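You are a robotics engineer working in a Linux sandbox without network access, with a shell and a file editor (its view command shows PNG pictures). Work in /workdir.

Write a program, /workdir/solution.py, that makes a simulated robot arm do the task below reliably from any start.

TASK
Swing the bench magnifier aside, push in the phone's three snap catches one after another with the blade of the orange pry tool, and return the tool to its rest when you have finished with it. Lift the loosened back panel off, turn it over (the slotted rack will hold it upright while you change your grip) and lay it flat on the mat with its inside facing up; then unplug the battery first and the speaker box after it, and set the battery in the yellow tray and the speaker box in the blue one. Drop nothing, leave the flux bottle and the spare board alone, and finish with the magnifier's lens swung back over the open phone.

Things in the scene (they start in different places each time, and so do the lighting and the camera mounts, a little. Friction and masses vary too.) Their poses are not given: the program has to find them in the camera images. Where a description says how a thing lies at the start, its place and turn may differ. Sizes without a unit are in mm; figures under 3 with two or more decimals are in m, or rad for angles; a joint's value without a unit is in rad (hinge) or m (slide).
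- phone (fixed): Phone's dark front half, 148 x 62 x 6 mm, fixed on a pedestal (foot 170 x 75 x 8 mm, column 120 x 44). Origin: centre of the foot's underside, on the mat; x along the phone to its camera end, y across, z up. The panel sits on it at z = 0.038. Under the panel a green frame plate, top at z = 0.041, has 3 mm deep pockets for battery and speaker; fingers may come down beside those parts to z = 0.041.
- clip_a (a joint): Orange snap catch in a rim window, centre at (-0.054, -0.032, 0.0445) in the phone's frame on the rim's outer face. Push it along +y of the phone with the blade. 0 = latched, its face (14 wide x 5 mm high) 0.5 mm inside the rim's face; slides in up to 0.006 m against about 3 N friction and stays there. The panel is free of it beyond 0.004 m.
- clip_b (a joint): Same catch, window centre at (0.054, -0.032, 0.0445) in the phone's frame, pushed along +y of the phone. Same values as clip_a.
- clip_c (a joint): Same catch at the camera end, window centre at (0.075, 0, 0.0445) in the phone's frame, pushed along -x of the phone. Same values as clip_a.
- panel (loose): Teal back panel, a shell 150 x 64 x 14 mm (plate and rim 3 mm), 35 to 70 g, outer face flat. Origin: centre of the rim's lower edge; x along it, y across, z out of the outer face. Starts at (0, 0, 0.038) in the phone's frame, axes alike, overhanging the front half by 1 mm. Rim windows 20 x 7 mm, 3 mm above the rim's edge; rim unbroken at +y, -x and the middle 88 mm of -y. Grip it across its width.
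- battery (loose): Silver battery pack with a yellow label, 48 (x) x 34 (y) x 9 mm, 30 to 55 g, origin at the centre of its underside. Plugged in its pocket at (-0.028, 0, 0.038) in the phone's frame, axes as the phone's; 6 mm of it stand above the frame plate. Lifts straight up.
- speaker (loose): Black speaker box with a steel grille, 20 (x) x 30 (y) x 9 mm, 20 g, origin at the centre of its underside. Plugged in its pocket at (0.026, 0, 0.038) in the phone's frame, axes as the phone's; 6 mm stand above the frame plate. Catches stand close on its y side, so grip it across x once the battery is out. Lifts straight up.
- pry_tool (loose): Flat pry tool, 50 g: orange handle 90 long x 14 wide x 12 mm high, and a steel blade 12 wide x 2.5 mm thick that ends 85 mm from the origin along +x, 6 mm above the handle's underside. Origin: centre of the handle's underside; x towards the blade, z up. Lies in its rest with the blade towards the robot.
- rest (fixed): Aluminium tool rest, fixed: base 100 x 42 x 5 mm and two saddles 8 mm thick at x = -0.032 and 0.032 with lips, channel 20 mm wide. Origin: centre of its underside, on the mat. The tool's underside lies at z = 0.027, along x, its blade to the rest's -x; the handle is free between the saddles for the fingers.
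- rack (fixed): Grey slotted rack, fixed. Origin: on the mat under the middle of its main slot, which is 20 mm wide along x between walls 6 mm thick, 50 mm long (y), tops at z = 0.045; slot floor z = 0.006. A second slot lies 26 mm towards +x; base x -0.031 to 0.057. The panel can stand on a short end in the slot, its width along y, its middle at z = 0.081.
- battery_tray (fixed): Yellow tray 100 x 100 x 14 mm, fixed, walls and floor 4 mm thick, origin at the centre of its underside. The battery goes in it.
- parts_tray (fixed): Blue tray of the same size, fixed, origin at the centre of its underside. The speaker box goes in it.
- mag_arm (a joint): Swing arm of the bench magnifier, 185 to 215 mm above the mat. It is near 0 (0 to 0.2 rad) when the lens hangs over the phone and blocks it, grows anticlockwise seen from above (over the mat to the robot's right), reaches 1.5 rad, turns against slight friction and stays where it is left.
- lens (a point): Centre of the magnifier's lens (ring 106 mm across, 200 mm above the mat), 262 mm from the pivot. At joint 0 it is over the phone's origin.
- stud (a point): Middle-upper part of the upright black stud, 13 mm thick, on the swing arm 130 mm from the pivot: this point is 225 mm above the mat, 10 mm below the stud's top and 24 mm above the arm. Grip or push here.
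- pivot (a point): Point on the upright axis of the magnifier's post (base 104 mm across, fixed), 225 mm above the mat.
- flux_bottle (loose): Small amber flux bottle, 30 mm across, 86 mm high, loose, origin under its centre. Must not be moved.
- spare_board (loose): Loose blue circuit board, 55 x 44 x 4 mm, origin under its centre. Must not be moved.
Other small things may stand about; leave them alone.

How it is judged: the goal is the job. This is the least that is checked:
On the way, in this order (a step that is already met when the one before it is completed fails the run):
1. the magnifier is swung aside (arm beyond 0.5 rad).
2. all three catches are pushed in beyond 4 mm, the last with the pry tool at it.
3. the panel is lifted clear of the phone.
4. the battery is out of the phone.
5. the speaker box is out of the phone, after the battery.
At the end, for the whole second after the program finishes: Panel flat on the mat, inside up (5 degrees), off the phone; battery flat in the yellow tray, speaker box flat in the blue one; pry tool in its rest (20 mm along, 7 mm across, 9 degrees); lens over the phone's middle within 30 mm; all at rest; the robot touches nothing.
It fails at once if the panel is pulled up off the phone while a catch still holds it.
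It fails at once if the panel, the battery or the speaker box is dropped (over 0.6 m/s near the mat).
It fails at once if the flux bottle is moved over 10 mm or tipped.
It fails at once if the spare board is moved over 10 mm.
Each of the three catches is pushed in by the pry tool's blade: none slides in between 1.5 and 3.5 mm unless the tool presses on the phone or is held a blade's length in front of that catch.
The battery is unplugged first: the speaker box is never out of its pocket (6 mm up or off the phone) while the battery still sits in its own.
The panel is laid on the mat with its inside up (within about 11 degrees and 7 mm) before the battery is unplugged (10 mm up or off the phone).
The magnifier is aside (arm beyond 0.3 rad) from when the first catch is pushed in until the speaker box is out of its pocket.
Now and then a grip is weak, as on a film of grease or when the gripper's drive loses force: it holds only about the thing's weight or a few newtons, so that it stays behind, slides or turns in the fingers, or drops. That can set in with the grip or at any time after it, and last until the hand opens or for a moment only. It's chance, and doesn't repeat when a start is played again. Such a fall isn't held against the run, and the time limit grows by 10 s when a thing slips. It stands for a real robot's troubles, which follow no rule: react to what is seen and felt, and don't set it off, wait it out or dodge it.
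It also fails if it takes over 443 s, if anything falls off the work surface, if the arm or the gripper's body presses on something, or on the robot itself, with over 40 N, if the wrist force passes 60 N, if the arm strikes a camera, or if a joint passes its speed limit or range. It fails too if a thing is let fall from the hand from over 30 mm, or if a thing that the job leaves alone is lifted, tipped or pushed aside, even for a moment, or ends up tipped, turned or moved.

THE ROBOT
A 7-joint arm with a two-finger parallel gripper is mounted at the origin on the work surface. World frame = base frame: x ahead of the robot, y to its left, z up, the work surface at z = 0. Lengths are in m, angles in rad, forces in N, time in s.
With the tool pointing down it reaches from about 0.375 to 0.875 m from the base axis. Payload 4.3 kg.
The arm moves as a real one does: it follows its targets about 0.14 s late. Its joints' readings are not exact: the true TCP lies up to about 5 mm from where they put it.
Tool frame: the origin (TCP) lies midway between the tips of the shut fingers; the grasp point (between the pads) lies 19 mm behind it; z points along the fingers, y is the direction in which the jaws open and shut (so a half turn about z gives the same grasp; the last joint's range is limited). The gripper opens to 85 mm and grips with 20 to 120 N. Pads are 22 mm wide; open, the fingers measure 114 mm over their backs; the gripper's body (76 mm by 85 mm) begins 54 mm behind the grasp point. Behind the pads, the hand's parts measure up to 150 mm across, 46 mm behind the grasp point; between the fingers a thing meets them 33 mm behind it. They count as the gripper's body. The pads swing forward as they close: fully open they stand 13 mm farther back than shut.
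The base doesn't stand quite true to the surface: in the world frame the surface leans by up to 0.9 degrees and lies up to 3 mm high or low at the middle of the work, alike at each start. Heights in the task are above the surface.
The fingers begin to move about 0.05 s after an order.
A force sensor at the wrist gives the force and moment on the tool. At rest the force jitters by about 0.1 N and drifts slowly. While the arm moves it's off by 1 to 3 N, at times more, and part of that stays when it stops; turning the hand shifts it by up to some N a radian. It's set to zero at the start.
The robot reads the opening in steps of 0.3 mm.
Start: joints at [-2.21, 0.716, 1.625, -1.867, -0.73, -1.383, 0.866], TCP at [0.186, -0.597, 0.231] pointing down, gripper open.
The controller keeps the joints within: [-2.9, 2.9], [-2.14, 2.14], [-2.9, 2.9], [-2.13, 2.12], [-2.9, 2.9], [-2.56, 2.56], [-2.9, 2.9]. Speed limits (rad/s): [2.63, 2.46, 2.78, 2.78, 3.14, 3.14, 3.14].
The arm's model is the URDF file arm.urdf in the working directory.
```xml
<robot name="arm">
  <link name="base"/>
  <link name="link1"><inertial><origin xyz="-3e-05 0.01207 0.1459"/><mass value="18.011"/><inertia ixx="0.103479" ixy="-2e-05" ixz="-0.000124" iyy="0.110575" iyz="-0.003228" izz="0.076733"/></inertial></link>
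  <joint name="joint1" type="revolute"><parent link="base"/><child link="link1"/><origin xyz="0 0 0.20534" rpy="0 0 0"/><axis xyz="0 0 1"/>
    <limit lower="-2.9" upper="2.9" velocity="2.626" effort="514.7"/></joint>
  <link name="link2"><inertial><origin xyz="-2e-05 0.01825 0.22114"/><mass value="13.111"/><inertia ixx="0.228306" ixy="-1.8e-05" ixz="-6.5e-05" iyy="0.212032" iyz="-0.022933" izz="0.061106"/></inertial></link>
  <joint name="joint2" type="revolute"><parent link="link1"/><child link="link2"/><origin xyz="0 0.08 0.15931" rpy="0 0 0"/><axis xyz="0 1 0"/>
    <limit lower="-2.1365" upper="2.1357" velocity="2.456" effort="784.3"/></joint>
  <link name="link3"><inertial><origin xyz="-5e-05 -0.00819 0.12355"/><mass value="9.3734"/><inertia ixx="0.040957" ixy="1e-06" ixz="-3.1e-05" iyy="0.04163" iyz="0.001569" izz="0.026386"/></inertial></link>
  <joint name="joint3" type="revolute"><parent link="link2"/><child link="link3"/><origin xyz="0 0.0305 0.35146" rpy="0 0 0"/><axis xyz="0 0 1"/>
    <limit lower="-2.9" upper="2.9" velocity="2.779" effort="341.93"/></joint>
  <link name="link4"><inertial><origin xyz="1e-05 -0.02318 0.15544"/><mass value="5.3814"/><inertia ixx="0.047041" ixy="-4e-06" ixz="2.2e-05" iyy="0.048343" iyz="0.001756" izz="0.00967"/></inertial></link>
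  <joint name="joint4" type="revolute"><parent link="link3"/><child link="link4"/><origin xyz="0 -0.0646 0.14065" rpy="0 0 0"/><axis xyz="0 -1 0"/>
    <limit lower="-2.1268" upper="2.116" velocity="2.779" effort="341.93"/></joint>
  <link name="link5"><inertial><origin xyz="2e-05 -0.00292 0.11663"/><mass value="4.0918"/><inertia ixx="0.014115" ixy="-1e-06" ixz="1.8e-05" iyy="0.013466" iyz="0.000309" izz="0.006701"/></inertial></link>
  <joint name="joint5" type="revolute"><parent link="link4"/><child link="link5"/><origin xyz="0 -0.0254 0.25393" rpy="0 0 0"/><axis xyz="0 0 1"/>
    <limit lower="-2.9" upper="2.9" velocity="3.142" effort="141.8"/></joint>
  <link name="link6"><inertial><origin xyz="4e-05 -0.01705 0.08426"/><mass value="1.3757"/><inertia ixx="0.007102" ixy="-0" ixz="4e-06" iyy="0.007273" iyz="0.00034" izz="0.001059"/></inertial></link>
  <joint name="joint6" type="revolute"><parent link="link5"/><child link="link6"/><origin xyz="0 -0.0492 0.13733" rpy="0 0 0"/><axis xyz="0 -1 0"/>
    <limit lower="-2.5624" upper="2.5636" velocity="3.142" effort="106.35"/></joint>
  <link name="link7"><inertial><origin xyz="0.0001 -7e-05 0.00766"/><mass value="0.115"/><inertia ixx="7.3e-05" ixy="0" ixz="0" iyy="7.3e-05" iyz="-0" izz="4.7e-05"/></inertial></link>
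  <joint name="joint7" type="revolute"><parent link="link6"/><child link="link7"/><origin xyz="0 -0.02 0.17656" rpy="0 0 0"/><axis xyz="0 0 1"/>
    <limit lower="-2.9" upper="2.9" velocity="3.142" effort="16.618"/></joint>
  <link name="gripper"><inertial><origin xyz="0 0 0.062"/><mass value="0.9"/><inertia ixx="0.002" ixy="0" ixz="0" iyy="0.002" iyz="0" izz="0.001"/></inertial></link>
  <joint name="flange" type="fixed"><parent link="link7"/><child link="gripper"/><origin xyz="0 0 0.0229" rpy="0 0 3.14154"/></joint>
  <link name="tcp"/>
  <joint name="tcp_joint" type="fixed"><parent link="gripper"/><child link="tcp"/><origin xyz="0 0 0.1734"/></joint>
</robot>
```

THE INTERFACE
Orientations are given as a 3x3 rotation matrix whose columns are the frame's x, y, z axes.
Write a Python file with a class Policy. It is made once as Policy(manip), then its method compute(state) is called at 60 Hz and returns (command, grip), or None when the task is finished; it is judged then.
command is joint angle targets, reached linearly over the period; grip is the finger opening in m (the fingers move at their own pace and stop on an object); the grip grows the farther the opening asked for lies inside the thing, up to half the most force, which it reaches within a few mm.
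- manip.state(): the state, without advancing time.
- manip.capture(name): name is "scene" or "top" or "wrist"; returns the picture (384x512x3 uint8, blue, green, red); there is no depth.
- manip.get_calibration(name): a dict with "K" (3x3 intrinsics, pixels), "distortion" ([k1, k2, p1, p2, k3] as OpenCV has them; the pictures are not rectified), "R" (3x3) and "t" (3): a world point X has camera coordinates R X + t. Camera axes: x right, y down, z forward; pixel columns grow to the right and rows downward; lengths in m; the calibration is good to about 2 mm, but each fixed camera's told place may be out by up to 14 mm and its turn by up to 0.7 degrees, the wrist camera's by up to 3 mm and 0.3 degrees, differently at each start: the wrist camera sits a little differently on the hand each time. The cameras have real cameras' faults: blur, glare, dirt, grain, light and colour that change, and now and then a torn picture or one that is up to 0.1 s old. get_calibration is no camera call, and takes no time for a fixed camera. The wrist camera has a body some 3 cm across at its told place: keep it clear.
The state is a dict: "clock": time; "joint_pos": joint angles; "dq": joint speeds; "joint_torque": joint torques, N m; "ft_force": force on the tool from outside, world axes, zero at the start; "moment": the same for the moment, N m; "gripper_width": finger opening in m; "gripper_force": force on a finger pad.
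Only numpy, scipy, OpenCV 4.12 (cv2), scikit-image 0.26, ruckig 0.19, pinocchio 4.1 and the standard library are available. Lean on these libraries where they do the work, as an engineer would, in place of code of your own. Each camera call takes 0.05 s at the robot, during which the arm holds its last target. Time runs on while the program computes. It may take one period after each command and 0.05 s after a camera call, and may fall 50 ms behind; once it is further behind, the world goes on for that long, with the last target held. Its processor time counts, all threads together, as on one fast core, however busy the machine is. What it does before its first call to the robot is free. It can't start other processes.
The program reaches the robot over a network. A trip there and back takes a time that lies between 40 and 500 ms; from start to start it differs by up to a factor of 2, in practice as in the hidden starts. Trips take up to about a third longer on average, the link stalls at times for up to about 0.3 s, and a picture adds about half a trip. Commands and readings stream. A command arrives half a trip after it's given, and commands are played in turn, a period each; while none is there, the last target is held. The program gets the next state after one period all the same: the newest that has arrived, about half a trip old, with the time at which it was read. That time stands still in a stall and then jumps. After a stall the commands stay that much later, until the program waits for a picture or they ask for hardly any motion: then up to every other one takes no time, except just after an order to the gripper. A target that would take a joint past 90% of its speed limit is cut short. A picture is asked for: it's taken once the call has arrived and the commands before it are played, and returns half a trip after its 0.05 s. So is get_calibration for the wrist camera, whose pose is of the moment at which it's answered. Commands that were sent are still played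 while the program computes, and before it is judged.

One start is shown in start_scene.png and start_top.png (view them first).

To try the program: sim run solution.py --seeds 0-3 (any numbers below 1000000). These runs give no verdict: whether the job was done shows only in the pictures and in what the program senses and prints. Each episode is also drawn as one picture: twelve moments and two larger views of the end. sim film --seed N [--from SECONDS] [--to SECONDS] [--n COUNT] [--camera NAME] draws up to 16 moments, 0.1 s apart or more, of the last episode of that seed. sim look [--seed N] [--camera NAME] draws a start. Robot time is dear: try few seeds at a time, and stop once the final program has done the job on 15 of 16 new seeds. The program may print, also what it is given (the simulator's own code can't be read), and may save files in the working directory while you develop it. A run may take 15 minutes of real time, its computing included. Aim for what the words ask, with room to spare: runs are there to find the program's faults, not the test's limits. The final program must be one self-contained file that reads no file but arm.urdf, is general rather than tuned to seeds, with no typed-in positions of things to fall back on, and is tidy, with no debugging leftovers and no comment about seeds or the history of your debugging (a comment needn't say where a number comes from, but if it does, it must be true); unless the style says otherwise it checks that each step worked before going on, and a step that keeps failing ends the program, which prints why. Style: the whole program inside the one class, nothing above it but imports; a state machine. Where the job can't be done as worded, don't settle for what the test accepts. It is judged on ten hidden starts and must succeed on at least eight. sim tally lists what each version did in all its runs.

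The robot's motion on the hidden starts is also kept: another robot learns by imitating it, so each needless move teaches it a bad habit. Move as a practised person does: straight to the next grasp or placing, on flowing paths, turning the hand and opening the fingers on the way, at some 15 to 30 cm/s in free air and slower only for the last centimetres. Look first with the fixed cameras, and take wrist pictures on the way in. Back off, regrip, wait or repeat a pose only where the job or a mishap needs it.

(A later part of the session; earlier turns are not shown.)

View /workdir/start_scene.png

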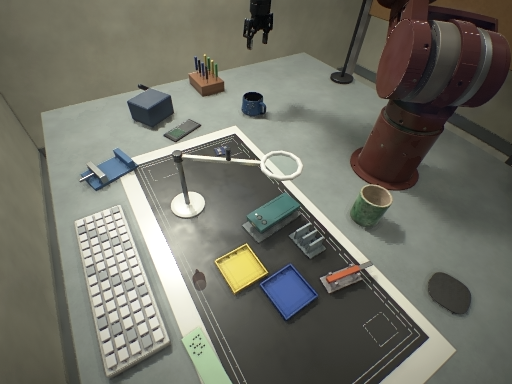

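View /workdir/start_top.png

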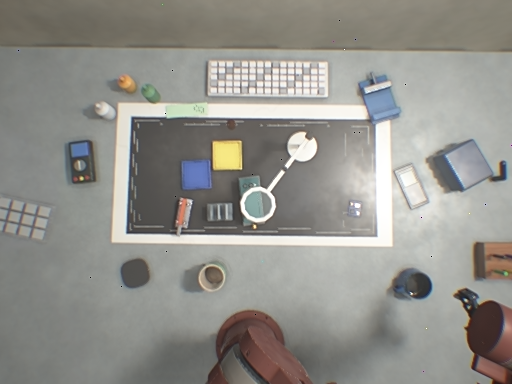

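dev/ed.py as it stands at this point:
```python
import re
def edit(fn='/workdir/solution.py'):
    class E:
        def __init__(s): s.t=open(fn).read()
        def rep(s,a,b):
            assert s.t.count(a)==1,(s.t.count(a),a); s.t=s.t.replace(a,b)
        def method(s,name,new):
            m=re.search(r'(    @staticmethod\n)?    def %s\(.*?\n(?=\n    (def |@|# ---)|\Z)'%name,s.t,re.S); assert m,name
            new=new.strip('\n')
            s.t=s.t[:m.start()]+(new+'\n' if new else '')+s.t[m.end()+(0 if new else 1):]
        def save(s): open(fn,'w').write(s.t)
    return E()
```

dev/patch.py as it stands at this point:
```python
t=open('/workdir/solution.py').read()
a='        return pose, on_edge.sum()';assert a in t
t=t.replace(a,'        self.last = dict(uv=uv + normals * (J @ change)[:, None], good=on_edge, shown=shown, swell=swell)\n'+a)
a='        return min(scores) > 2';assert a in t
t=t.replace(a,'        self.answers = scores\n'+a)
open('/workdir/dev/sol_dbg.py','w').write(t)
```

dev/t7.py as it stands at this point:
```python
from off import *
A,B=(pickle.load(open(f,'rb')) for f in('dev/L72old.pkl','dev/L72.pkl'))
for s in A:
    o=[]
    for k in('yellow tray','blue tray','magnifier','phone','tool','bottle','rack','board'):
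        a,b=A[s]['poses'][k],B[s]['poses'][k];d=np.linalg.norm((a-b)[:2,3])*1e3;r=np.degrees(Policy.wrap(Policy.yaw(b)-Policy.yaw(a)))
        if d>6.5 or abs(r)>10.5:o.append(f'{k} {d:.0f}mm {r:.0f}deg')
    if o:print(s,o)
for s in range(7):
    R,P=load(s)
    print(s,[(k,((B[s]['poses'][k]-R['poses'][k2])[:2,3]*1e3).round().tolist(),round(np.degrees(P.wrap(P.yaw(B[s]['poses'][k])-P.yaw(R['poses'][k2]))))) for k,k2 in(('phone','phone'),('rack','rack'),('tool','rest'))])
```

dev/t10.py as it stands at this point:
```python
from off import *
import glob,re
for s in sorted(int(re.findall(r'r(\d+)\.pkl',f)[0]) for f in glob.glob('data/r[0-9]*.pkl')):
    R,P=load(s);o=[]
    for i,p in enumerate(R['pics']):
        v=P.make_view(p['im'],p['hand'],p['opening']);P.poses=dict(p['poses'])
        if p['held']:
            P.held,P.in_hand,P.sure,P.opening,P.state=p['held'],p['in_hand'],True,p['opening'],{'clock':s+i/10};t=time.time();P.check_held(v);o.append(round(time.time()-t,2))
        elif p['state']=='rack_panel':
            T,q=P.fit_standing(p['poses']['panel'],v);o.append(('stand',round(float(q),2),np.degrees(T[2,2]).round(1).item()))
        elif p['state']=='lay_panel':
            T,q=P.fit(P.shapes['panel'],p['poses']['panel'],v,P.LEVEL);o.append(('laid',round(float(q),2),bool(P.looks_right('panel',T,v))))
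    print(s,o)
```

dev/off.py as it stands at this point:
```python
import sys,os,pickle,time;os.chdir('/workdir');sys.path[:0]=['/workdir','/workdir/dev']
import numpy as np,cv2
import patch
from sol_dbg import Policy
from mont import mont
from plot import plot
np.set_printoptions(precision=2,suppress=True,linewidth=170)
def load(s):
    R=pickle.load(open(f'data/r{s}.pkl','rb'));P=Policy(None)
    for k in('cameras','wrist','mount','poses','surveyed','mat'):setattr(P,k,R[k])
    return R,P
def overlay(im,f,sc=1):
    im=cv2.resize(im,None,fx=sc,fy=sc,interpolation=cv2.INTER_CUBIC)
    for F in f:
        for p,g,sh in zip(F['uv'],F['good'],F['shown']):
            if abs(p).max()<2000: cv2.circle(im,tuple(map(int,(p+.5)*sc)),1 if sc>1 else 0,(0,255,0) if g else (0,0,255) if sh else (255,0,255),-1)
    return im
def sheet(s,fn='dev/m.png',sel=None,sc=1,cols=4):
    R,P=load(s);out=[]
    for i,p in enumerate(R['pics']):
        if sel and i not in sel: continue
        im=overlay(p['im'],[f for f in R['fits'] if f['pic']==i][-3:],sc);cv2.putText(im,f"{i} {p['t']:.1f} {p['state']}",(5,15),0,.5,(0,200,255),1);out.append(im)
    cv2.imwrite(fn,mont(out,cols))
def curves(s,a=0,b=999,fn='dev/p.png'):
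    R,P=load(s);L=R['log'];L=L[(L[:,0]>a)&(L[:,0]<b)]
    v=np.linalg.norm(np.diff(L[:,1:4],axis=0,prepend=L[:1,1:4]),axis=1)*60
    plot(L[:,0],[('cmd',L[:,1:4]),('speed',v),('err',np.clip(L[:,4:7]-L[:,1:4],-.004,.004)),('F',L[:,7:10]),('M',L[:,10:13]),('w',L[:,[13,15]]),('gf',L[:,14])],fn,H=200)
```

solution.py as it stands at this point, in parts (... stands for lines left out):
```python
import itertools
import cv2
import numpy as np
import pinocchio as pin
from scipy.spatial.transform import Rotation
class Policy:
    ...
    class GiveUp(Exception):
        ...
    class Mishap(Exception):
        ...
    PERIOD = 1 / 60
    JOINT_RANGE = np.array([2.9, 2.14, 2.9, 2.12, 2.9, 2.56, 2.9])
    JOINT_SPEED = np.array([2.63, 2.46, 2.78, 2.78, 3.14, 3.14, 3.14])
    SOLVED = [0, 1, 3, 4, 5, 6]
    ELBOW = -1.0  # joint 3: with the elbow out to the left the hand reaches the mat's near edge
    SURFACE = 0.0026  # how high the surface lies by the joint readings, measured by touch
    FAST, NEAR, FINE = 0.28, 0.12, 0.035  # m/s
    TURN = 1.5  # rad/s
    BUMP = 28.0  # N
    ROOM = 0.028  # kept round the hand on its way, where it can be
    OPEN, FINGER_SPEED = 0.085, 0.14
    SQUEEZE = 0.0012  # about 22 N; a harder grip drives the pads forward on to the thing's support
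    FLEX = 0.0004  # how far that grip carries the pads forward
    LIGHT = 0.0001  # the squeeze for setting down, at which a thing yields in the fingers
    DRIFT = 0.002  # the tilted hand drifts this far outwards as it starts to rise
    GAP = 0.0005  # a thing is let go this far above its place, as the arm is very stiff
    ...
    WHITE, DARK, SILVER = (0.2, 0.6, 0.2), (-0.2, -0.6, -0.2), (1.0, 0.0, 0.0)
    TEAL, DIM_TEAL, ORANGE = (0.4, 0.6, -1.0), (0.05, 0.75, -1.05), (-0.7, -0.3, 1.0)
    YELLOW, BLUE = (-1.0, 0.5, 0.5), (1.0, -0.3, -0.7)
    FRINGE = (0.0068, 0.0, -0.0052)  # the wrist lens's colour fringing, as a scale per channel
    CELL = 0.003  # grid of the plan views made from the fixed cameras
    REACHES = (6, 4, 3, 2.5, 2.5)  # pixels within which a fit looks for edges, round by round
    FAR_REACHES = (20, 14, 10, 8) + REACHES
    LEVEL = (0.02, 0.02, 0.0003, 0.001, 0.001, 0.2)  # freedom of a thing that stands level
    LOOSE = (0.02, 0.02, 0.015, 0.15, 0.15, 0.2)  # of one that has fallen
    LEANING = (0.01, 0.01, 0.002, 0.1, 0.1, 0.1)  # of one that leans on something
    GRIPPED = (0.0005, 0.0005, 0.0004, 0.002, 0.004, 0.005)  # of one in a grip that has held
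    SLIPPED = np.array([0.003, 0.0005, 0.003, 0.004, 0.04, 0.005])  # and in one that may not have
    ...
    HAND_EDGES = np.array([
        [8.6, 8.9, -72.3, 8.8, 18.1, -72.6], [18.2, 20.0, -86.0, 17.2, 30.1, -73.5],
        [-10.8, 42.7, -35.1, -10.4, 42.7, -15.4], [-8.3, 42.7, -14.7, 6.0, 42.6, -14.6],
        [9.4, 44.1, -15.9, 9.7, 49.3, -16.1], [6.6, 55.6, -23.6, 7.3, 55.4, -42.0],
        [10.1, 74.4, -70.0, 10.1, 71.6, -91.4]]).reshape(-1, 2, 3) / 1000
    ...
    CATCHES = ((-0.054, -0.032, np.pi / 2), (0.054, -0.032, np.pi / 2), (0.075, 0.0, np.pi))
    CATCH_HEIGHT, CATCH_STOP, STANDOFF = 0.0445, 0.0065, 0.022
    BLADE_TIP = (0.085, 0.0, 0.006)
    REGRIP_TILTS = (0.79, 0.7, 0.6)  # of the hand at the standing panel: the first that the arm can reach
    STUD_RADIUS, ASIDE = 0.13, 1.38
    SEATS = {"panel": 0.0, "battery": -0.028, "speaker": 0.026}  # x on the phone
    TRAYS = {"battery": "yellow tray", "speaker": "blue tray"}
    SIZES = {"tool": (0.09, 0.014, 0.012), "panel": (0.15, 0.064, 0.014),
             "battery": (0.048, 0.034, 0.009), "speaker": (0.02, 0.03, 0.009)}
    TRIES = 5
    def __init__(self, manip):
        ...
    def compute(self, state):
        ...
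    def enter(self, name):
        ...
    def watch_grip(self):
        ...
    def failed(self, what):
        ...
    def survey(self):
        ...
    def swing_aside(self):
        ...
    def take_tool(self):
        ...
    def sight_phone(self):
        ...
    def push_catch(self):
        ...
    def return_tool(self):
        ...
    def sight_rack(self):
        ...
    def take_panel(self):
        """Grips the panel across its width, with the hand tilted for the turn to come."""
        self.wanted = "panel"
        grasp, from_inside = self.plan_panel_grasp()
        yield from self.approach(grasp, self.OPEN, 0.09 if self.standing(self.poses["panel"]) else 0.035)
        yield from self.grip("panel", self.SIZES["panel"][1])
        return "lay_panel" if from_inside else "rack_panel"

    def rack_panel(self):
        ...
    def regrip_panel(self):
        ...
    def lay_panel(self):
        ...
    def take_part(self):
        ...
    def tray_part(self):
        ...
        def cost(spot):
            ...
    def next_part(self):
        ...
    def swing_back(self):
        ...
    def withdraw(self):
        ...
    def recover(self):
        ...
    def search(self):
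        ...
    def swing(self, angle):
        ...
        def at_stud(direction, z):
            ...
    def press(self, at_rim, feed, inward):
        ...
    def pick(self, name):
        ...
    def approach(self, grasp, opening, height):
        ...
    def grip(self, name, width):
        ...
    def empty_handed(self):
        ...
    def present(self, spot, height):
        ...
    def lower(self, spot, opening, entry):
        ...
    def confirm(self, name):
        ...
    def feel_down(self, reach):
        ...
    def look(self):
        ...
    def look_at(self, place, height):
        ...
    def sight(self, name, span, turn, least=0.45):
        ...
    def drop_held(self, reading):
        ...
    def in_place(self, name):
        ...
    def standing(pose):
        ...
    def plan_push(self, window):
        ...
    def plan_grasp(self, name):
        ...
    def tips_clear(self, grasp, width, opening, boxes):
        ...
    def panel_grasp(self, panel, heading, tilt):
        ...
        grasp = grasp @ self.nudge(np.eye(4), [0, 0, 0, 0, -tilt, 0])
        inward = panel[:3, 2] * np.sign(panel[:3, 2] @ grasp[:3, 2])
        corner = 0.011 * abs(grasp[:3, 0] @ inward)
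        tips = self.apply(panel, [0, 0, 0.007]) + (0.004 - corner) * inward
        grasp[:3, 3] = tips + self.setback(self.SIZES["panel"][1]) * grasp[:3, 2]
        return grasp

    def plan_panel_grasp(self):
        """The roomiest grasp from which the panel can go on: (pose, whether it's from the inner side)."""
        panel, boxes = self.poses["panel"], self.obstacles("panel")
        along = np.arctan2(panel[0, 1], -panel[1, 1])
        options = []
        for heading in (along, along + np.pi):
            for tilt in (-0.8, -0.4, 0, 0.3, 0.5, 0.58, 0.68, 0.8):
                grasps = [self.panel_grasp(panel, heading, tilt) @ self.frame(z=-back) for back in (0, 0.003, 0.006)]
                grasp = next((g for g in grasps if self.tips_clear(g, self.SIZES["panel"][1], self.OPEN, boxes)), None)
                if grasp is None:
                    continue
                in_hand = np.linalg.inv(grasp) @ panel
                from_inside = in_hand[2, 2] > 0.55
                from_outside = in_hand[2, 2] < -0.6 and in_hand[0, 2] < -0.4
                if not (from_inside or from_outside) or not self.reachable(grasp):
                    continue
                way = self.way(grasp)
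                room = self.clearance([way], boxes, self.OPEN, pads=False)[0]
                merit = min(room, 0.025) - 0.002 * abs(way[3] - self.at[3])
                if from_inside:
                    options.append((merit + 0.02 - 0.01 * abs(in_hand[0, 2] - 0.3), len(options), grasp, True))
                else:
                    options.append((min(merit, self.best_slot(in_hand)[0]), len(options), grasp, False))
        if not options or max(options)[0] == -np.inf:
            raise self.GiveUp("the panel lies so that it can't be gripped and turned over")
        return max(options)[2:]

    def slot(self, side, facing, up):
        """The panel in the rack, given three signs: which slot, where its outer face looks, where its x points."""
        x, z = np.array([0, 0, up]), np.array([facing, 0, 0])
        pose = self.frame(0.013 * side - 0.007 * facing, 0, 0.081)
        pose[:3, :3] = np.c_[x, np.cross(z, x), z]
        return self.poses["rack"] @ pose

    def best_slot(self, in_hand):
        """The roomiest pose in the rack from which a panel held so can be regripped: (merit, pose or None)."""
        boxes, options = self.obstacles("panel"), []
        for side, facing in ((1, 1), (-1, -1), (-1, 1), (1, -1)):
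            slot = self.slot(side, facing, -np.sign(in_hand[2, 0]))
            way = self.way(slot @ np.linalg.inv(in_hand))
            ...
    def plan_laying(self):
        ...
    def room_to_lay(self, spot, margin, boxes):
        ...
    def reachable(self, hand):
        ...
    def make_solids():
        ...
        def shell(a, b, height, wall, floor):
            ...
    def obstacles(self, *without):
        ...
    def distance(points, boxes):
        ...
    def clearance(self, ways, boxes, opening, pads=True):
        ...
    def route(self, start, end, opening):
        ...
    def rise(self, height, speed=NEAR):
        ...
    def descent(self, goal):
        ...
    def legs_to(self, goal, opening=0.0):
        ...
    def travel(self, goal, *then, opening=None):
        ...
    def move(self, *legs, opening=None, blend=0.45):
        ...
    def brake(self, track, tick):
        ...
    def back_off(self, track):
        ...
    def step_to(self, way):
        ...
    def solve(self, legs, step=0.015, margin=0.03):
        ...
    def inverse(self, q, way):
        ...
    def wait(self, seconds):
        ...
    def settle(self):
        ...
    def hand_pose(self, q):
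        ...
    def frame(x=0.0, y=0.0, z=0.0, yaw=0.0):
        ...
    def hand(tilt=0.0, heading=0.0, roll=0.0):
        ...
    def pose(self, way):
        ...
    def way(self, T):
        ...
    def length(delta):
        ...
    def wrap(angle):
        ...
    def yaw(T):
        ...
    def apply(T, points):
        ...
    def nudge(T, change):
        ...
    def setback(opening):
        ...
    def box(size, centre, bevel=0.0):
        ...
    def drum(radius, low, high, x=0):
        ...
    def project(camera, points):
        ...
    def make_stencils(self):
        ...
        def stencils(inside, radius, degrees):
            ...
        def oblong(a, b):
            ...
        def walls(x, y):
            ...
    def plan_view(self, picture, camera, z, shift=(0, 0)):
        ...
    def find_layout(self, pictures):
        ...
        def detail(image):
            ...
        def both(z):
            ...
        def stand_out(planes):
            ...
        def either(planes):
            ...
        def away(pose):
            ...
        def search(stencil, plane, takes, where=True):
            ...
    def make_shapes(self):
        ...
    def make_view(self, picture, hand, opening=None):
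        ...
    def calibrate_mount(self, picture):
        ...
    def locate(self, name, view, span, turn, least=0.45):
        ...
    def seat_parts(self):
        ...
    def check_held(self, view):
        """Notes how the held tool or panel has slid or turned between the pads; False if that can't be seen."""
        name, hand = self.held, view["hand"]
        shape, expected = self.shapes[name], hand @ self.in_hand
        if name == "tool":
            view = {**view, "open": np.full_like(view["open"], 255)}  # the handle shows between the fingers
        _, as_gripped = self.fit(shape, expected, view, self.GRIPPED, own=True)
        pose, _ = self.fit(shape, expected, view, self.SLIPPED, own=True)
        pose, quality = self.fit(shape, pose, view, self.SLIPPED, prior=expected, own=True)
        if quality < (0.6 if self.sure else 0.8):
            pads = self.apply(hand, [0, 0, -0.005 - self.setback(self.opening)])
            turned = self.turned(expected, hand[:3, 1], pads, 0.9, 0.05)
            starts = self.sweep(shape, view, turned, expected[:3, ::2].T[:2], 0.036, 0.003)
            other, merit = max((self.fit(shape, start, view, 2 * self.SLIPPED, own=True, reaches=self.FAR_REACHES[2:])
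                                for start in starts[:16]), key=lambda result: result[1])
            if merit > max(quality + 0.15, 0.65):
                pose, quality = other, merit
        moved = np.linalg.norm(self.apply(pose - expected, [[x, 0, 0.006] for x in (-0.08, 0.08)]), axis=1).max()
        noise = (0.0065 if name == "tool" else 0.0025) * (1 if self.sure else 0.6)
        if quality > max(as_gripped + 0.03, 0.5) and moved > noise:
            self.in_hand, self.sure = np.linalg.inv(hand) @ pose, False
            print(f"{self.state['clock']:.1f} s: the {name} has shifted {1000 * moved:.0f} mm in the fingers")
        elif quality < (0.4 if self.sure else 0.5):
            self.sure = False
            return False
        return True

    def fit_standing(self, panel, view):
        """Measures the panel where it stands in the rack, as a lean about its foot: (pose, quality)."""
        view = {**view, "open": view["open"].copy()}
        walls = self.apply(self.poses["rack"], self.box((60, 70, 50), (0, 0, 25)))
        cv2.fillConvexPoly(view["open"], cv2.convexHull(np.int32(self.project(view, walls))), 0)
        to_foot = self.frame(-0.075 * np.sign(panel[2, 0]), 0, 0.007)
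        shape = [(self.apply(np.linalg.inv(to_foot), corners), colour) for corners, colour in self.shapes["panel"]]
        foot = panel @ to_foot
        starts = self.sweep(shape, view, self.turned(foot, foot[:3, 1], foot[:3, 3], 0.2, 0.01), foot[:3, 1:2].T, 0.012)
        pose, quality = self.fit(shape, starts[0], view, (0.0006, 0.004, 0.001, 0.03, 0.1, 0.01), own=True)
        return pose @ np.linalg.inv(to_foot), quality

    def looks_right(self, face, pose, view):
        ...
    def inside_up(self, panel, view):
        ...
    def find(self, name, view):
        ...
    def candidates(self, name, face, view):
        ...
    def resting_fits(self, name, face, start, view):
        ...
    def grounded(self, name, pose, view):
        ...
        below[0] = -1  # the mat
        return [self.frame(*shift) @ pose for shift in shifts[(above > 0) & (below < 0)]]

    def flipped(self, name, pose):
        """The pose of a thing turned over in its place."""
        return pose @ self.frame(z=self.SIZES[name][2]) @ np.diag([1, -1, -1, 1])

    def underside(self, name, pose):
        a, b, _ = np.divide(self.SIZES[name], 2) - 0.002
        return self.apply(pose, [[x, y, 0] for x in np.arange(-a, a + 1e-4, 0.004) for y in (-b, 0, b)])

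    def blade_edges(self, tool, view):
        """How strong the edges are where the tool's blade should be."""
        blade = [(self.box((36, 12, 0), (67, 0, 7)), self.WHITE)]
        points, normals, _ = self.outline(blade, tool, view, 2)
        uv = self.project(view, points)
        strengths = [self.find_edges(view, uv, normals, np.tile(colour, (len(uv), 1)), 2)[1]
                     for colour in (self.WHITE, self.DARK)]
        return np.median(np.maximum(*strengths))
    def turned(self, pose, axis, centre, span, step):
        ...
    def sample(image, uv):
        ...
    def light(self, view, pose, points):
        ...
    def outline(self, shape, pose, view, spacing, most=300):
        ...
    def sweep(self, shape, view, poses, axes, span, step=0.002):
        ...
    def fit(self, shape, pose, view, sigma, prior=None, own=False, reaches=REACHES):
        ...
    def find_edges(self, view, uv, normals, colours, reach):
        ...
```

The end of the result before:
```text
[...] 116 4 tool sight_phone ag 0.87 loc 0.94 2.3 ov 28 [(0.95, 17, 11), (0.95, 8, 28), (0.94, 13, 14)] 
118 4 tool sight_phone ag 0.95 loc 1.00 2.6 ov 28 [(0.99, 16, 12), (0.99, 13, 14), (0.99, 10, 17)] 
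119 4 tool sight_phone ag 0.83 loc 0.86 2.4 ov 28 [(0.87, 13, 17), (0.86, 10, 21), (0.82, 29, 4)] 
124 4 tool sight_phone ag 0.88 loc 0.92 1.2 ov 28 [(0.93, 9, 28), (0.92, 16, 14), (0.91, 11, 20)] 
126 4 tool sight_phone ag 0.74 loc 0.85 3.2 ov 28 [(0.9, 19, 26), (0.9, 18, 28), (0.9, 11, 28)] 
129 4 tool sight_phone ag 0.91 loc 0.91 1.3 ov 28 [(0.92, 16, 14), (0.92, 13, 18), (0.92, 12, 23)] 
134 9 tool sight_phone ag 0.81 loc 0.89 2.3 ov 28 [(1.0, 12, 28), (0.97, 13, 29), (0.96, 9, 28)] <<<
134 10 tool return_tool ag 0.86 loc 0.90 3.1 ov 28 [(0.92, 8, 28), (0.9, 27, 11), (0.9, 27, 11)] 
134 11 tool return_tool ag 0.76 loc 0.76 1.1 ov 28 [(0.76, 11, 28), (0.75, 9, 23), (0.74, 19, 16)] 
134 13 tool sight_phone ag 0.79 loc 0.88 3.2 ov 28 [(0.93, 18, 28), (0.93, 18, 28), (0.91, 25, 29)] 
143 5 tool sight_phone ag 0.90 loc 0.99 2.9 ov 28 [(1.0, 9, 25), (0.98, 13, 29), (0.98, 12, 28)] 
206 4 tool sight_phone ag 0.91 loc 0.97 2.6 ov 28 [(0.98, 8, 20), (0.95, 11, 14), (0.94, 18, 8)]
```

```bash
cd /workdir/dev; python - <<'EOF'
from ed import edit
e=edit()
e.rep('''            other, merit = max((self.fit(shape, start, view, 2 * self.SLIPPED, own=True, reaches=self.FAR_REACHES[2:])
                                for start in starts[:16]), key=lambda result: result[1])
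            if merit > max(quality + 0.15, 0.65):
                pose, quality = other, merit
''','''            least = max(quality + 0.2, 0.72)
            for start in starts[:16]:
                other, merit = self.fit(shape, start, view, 2 * self.SLIPPED, own=True, reaches=self.FAR_REACHES[2:])
                if merit > max(quality, least) and self.between_pads(np.linalg.inv(hand) @ other):
                    pose, quality = other, merit
''')
e.rep('''    def fit_standing(self, panel, view):''','''    def between_pads(self, in_hand):
        """Whether the pads could be holding the held thing at a pose in the tool frame."""
        pad = np.mgrid[-0.009:0.009:7j, 0:1, -0.035:-0.002:12j].reshape(3, -1).T - (0, 0, self.setback(self.opening))
        half = np.divide(self.SIZES[self.held], 2)
        return (abs(self.apply(np.linalg.inv(in_hand), pad) - (0, 0, half[2])) < half).all(1).sum() > 3

    def fit_standing(self, panel, view):''')
e.method('plan_panel_grasp','''
    def plan_panel_grasp(self):
        """The roomiest grasp from which the panel can go on: (pose, whether it's from the inner side)."""
        options = self.panel_grasps(0.0)
        if not options or max(option[0] for option in options) < 0:
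            options += self.panel_grasps(0.04) + self.panel_grasps(-0.04)
        if not options:
            raise self.GiveUp("the panel lies so that it can't be gripped and turned over")
        return max(options, key=lambda option: option[0])[1:]

    def panel_grasps(self, shift):
        """The grasps at a distance from the panel's middle: [(merit, pose, whether from the inner side)]."""
        panel, boxes = self.poses["panel"], self.obstacles("panel")
        along = np.arctan2(panel[0, 1], -panel[1, 1])
        options = []
        for heading, tilt in itertools.product((along, along + np.pi), (-0.8, -0.4, 0, 0.3, 0.5, 0.58, 0.68, 0.8)):
            deepest = self.panel_grasp(panel @ self.frame(shift), heading, tilt)
            grasps = [deepest @ self.frame(z=-back) for back in (0, 0.003, 0.006)]
            grasp = next((g for g in grasps if self.tips_clear(g, self.SIZES["panel"][1], self.OPEN, boxes)), None)
            if grasp is None:
                continue
            in_hand = np.linalg.inv(grasp) @ panel
            from_inside = in_hand[2, 2] > 0.55
            from_outside = in_hand[2, 2] < -0.6 and in_hand[0, 2] < -0.4
            if not (from_inside or from_outside) or not self.reachable(grasp):
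                continue
            way = self.way(grasp)
            room = self.clearance([way], boxes, self.OPEN, pads=False)[0]
            merit = min(room, 0.025) - 0.002 * abs(way[3] - self.at[3])
            if from_inside:
                options.append((merit + 0.02 - 0.01 * abs(in_hand[0, 2] - 0.3), grasp, True))
            else:
                options.append((min(merit, self.best_slot(in_hand)[0]), grasp, False))
        return [option for option in options if option[0] > -np.inf]
''')
e.save()
EOF
cat > t13.py <<'EOF'
from off import *
A=pickle.load(open('dev/L72.pkl','rb'));rng=np.random.default_rng(0);st={}
P=Policy(None)
nom=[]
for s,L in list(A.items()):
    P.poses=dict(L['poses']);P.mat=L['mat'];P.cameras=L['cameras'];P.wanted='panel'
    P.poses['magnifier']=P.poses['magnifier']@P.frame(yaw=1.3)
    P.q=np.array(L['q']);P.at=P.way(P.hand_pose(P.q));P.at[6]=P.q[2]
    k=P.solve([(P.way(P.frame(.55,0,.2)@P.hand()),.3)]);P.q,P.at=np.split(k[0][-1],2)
    nom.append(max(o[0] for o in P.panel_grasps(0)))
    n=0
    while n<3:
        T=P.frame(*(P.poses['rack'][:2,3]+rng.uniform(-.12,.12,2)),0,rng.uniform(-3.14,3.14))
        if P.distance(P.underside('panel',T)+[0,0,.004],P.obstacles('panel')).min()<.002:continue
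        n+=1
        P.poses['panel']=T if rng.random()<.6 else P.flipped('panel',T)
        a=max([o[0] for o in P.panel_grasps(0)],default=-1)
        b=max([o[0] for o in P.panel_grasps(.04)+P.panel_grasps(-.04)],default=-1) if a<0 else a
        key=(a>=0,a>-1,max(a,b)>=0,max(a,b)>-1);st[key]=st.get(key,0)+1
print(st,np.sort(nom)[:8]*1e3)
EOF
OMP_NUM_THREADS=1 python t13.py; OMP_NUM_THREADS=1 python t10.py | tail -22; cat t4.py
```

```text
{(np.True_, np.True_, np.True_, np.True_): 172, (np.False_, np.True_, np.True_, np.True_): 13, (np.False_, np.True_, np.False_, np.True_): 22, (False, False, np.True_, np.True_): 7, (False, False, np.False_, np.True_): 2} [16.79 18.19 18.3  18.74 18.87 19.45 22.25 22.35]
7 [0.05, 0.05, ('stand', 0.6, -0.7), ('laid', 0.25, True)]
8 [0.04]
9 [0.04, 0.04, 0.03, 0.04, 0.04, 0.03, 0.03, 0.04, 0.03, ('stand', 1.0, -1.2), ('laid', 0.87, True)]
10 [0.04, 0.06, ('stand', 1.0, -0.3)]
12 []
14.4 s: the panel has shifted 26 mm in the fingers
14.5 s: the panel has shifted 43 mm in the fingers
13 [0.05, 0.05, 0.05, 0.05, 0.71, 0.55, 0.54, ('stand', 0.45, 3.5)]
18 [0.02, 0.02, ('stand', 0.99, -0.6), ('laid', 0.78, True)]
101 [0.02, 0.02, ('stand', 0.94, -0.5), ('laid', 0.96, True)]
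110.4 s: the tool has shifted 8 mm in the fingers
110.5 s: the tool has shifted 9 mm in the fingers
110 [0.03, 0.03, 0.03, 0.04, ('stand', 0.81, -0.6), ('laid', 0.74, True)]
116 [0.02, 0.02, ('stand', 0.89, -0.7), ('laid', 0.53, False)]
118 [0.02, 0.03, 0.03, ('stand', 0.92, -0.5), ('laid', 0.83, True)]
119 [0.03, 0.03, ('stand', 0.78, -0.5), ('laid', 0.91, True)]
124 [0.03, 0.83, ('stand', 0.66, -0.6), ('laid', 0.75, True)]
126 [0.05, 0.05, ('stand', 0.98, -0.4), ('laid', 0.81, True)]
129 [0.05, 0.05, ('stand', 0.99, -0.4), ('laid', 0.93, True)]
134 [0.03, 0.03, 0.03, 0.03, 0.04, ('stand', 0.91, -0.6), ('laid', 0.78, True)]
143 [0.02, 0.02, ('stand', 0.71, -0.3), ('laid', 0.57, True)]
206 [0.02, 0.02, ('stand', 0.82, -0.4), ('laid', 0.83, True)]
from off import *
for s,i,n in eval(sys.argv[1]):
    R,P=load(s);p=R['pics'][i];P.poses=dict(p['poses']);P.tool_home=P.poses['rest'];P.wanted=n
    v=P.make_view(p['im'],p['hand'],p['opening']);t=time.time();old=P.poses[n]
    q=P.find(n,v);print(s,i,n,round(q,2),P.sure,P.poses[n][:3,3]*1e3,old[:3,3]*1e3,P.poses[n][2,:3],round(np.degrees(P.yaw(P.poses[n]))),round(time.time()-t,2))
```

```bash
cd /workdir/dev; L="[(s,i,'panel') for s,i in [(8,7),(8,8),(9,16),(9,17),(10,11),(13,12),(13,13),(13,17),(13,18),(13,19),(13,20),(13,21),(13,22),(13,23),(13,24),(13,25),(116,10),(118,7),(118,8),(7,9)]]"; export OMP_NUM_THREADS=1; python t4.py "$L" > new.txt; cp ../solution.py cur.py; cp v_validate1.py ../solution.py; python t4.py "$L" > old.txt; cp cur.py ../solution.py; python patch.py; paste -d'\n' old.txt new.txt; python kin2.py 2>&1 | awk '{print $2}' | sort | uniq -c
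```

View /workdir/pics/film_128_204.png

View /workdir/pics/film_128_207.png

```text
8 7 panel 0.88 True [474.96 -79.38  47.  ] [468.72 -78.15  38.  ] [0. 0. 1.] 8 10.72
8 7 panel 0.89 False [476.03 -79.24  39.56] [468.72 -78.15  38.  ] [-0.03  0.02  1.  ] 8 8.13
8 8 panel 0.89 False [475.13 -78.97  39.52] [474.96 -79.38  47.  ] [-0.03  0.02  1.  ] 8 0.25
8 8 panel 0.89 True [474.45 -79.17  47.  ] [474.96 -79.38  47.  ] [0. 0. 1.] 8 0.17
9 16 panel 0.91 False [468.49 193.47  18.15] [473.5  238.93 140.05] [-0.    0.55  0.84] -31 7.62
9 16 panel 0.9 False [468.52 193.47  18.17] [473.5  238.93 140.05] [-0.    0.55  0.84] -31 7.12
9 17 panel 0.85 False [469.26 193.78  17.04] [468.49 193.65  20.92] [-0.    0.55  0.83] -31 0.28
9 17 panel 0.84 False [469.2  193.82  17.1 ] [468.49 193.65  20.92] [-0.    0.55  0.83] -31 0.27
10 11 panel 0.98 True [624.08 366.22  14.  ] [648.54 357.72 145.53] [ 0.  0. -1.] -63 7.84
10 11 panel 0.98 True [624.01 366.29  14.  ] [648.54 357.72 145.53] [ 0.  0. -1.] -63 5.97
13 12 panel 0.74 False [456.69 103.4   30.12] [535.23  -0.34  38.  ] [-0.25  0.06  0.97] -66 9.7
13 12 panel 0.74 False [456.82 103.29  30.32] [535.23  -0.34  38.  ] [-0.25  0.06  0.97] -66 9.61
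13 13 panel 0.83 False [456.13 101.24  30.14] [452.13 111.57  20.38] [-0.24  0.13  0.96] -66 0.26
13 13 panel 0.84 False [456.16 101.25  30.13] [452.13 111.57  20.38] [-0.24  0.13  0.96] -66 0.27
13 17 panel 0.89 False [423.74 194.96  57.08] [435.74 205.91  80.39] [-0.65 -0.03 -0.76] -72 5.08
13 17 panel 0.89 False [423.74 194.91  57.38] [435.74 205.91  80.39] [-0.65 -0.03 -0.76] -72 5.96
13 18 panel 0.84 False [424.73 196.14  60.91] [423.95 194.48  59.71] [-0.65 -0.04 -0.76] -72 0.15
13 18 panel 0.84 False [424.75 196.11  61.  ] [423.95 194.48  59.71] [-0.65 -0.03 -0.76] -72 0.16
13 19 panel 0.29 True [423.08 209.78  59.  ] [423.08 209.78  59.  ] [ 0.  0. -1.] -80 6.11
13 19 panel 0.4 True [423.08 209.78  59.  ] [423.08 209.78  59.  ] [ 0.  0. -1.] -80 6.97
13 20 panel 0.85 False [423.71 199.28  56.71] [423.08 209.78  59.  ] [-0.59 -0.12 -0.8 ] -73 5.53
13 20 panel 0.85 False [423.79 198.99  57.1 ] [423.08 209.78  59.  ] [-0.6  -0.12 -0.79] -73 5.81
13 21 panel 0.85 False [423.88 195.92  59.05] [423.96 197.18  59.43] [-0.65 -0.03 -0.76] -72 0.12
13 21 panel 0.84 False [423.94 195.84  59.32] [423.96 197.18  59.43] [-0.65 -0.03 -0.76] -72 0.18
13 22 panel 0.76 False [426.08 191.58  70.66] [422.1  209.38  59.  ] [-0.59 -0.21 -0.78] -69 5.66
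13 22 panel 0.78 False [426.18 191.5   70.91] [422.1  209.38  59.  ] [-0.59 -0.21 -0.78] -69 6.13
13 23 panel 0.86 False [424.62 195.34  56.98] [425.49 192.23  69.74] [-0.64 -0.02 -0.77] -72 9.17
13 23 panel 0.75 False [424.86 190.53  68.03] [425.49 192.23  69.74] [-0.55 -0.18 -0.82] -72 8.11
13 24 panel 0.56 False [429.33 193.52  51.37] [422.85 207.54  59.  ] [-0.47 -0.09 -0.88] -77 8.48
13 24 panel 0.89 False [429.91 196.37  51.21] [422.85 207.54  59.  ] [-0.62 -0.01 -0.79] -74 8.63
13 25 panel 0.76 False [424.16 191.86  67.91] [425.72 191.08  66.5 ] [-0.56 -0.16 -0.81] -72 9.34
13 25 panel 0.75 False [424.17 191.75  68.08] [425.72 191.08  66.5 ] [-0.56 -0.17 -0.81] -72 9.23
116 10 panel 0.94 True [651.31 -28.71  14.  ] [650.5 -27.   14. ] [ 0.  0. -1.] -45 0.31
116 10 panel 0.98 True [651.29 -28.7   14.  ] [650.5 -27.   14. ] [ 0.  0. -1.] -45 0.3
118 7 panel 1.0 True [ 496.69 -104.13   38.  ] [ 500.03 -105.02   47.59] [0. 0. 1.] -8 0.32
118 7 panel 0.99 True [ 496.69 -104.13   38.  ] [ 500.03 -105.02   47.59] [0. 0. 1.] -8 0.27
118 8 panel 0.99 True [ 497.45 -104.55   38.  ] [ 496.69 -104.13   38.  ] [0. 0. 1.] -8 0.33
118 8 panel 0.99 True [ 497.46 -104.55   38.  ] [ 496.69 -104.13   38.  ] [0. 0. 1.] -8 0.27
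7 9 panel 1.0 True [510.37 299.59  81.1 ] [510.6  300.25  81.  ] [ 1.   -0.   -0.01] -108 0.13
7 9 panel 1.0 True [510.35 299.6   81.1 ] [510.6  300.25  81.  ] [ 1.   -0.   -0.01] -107 0.13
     72 done
```

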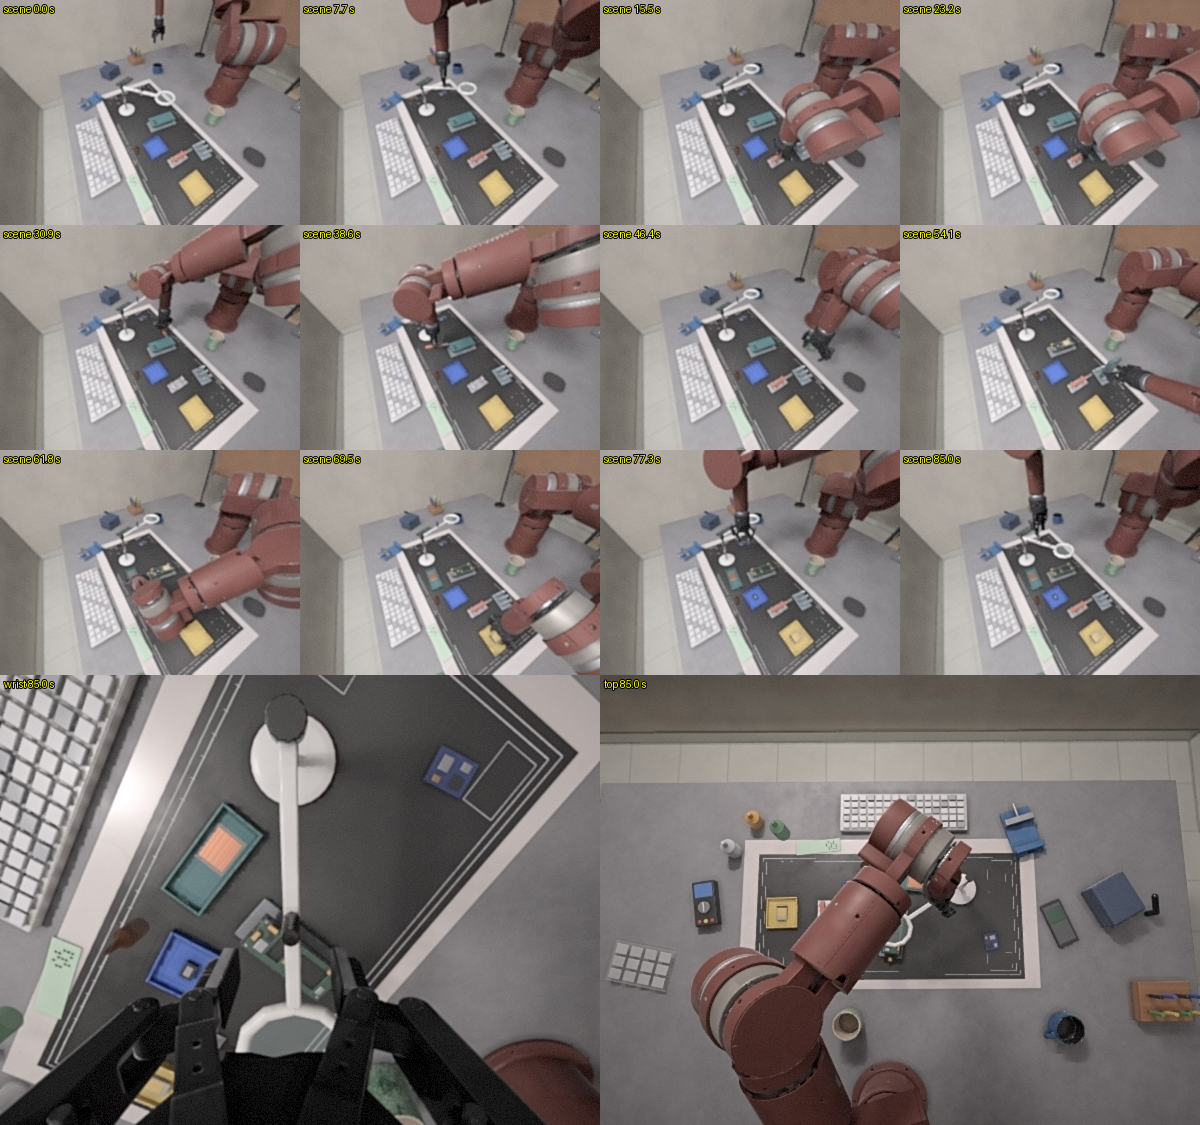

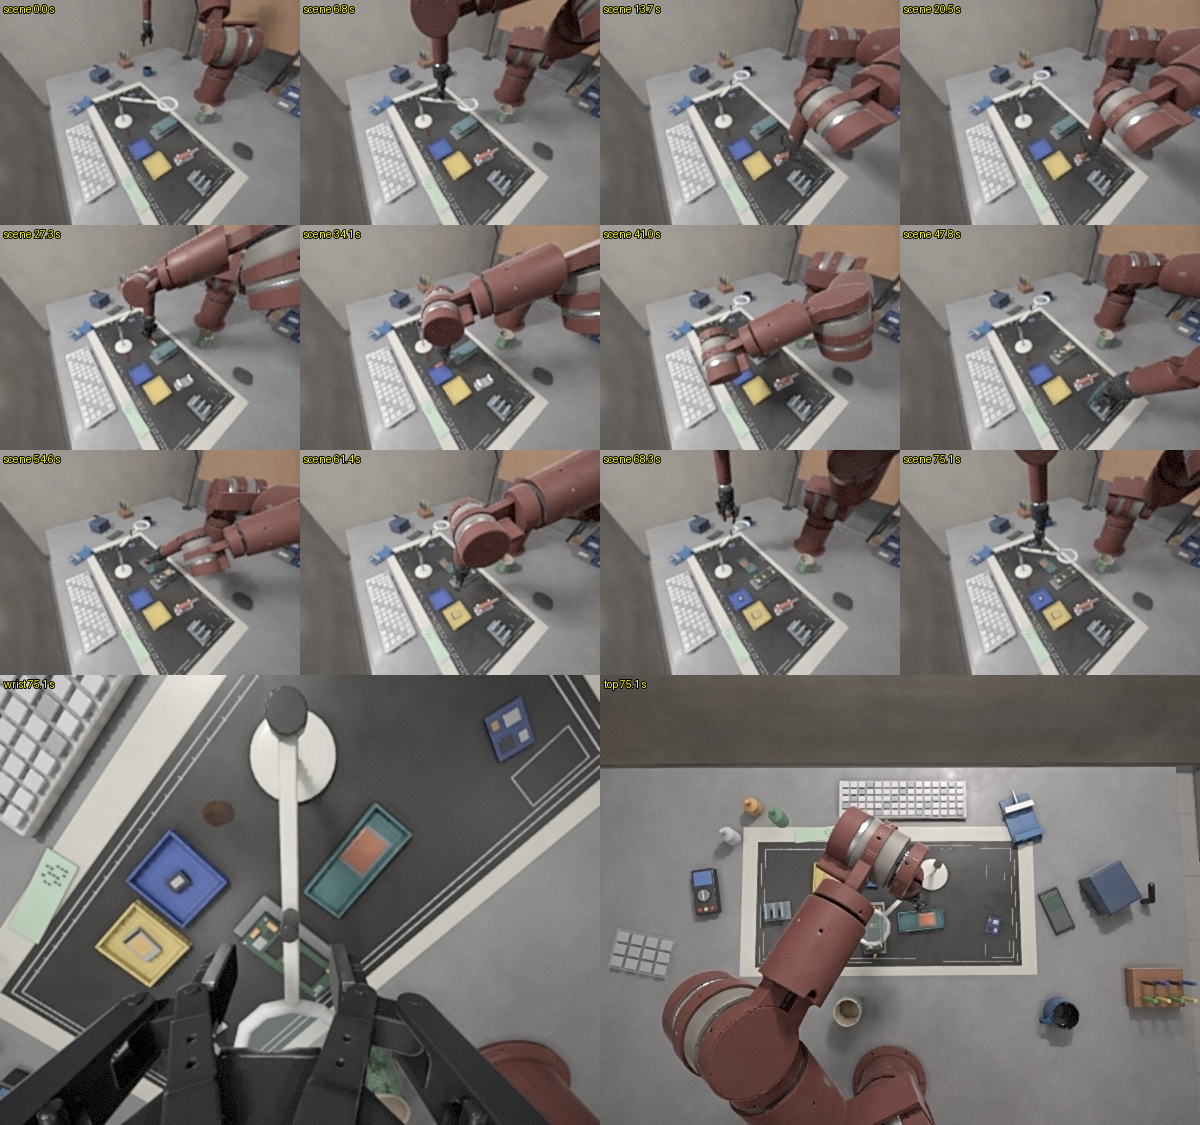

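```bash
cd /workdir/dev; export OMP_NUM_THREADS=1; cat > t14.py <<'EOF'
from off import *
import glob,re,multiprocessing as mp
def one(a):
    s,i,n=a
    R,P=load(s);p=R['pics'][i];P.poses=dict(p['poses']);P.tool_home=P.poses['rest'];P.wanted=n
    v=P.make_view(p['im'],p['hand'],p['opening']);q=P.find(n,v)
    return ' '.join(map(str,(s,i,n,round(q,2),P.sure,(P.poses[n][:3,3]*1e3).round(),P.poses[n][2,:3].round(2),round(np.degrees(P.yaw(P.poses[n]))))))
jobs=[]
for s in sorted(int(re.findall(r'r(\d+)\.pkl',f)[0]) for f in glob.glob('data/r[0-9]*.pkl')):
    R=pickle.load(open(f'data/r{s}.pkl','rb'))
    for i,p in enumerate(R['pics']):
        F=[f['name'] for f in R['fits'] if f['pic']==i]
        if p['state']=='search' and F: jobs.append((s,i,F[0]))
with mp.Pool(4) as p: print('\n'.join(p.map(one,jobs,1)))
EOF
python t14.py > old.txt; python - <<'EOF'
from ed import edit
e=edit()
e.method('underside','''
    def underside(self, name, pose):
        """Points round the edge of a thing's underside."""
        a, b, _ = np.divide(self.SIZES[name], 2) - 0.002
        return self.apply(pose, [[x, y, 0] for x in np.arange(-a, a + 1e-4, 0.004) for y in (-b, b)]
                          + [[x, y, 0] for x in (-a, a) for y in np.arange(0.004 - b, b, 0.004)])
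''')
e.save()
EOF
python t14.py > new.txt; wc -l new.txt; diff old.txt new.txt
```

```text
39 new.txt
3,4c3,4
< 8 7 panel 0.89 False [476. -79.  40.] [-0.03  0.02  1.  ] 8
< 8 8 panel 0.89 True [474. -79.  47.] [0. 0. 1.] 8
---
> 8 7 panel 0.95 True [476. -79.  41.] [0. 0. 1.] 8
> 8 8 panel 0.97 True [475. -79.  41.] [0. 0. 1.] 8
```

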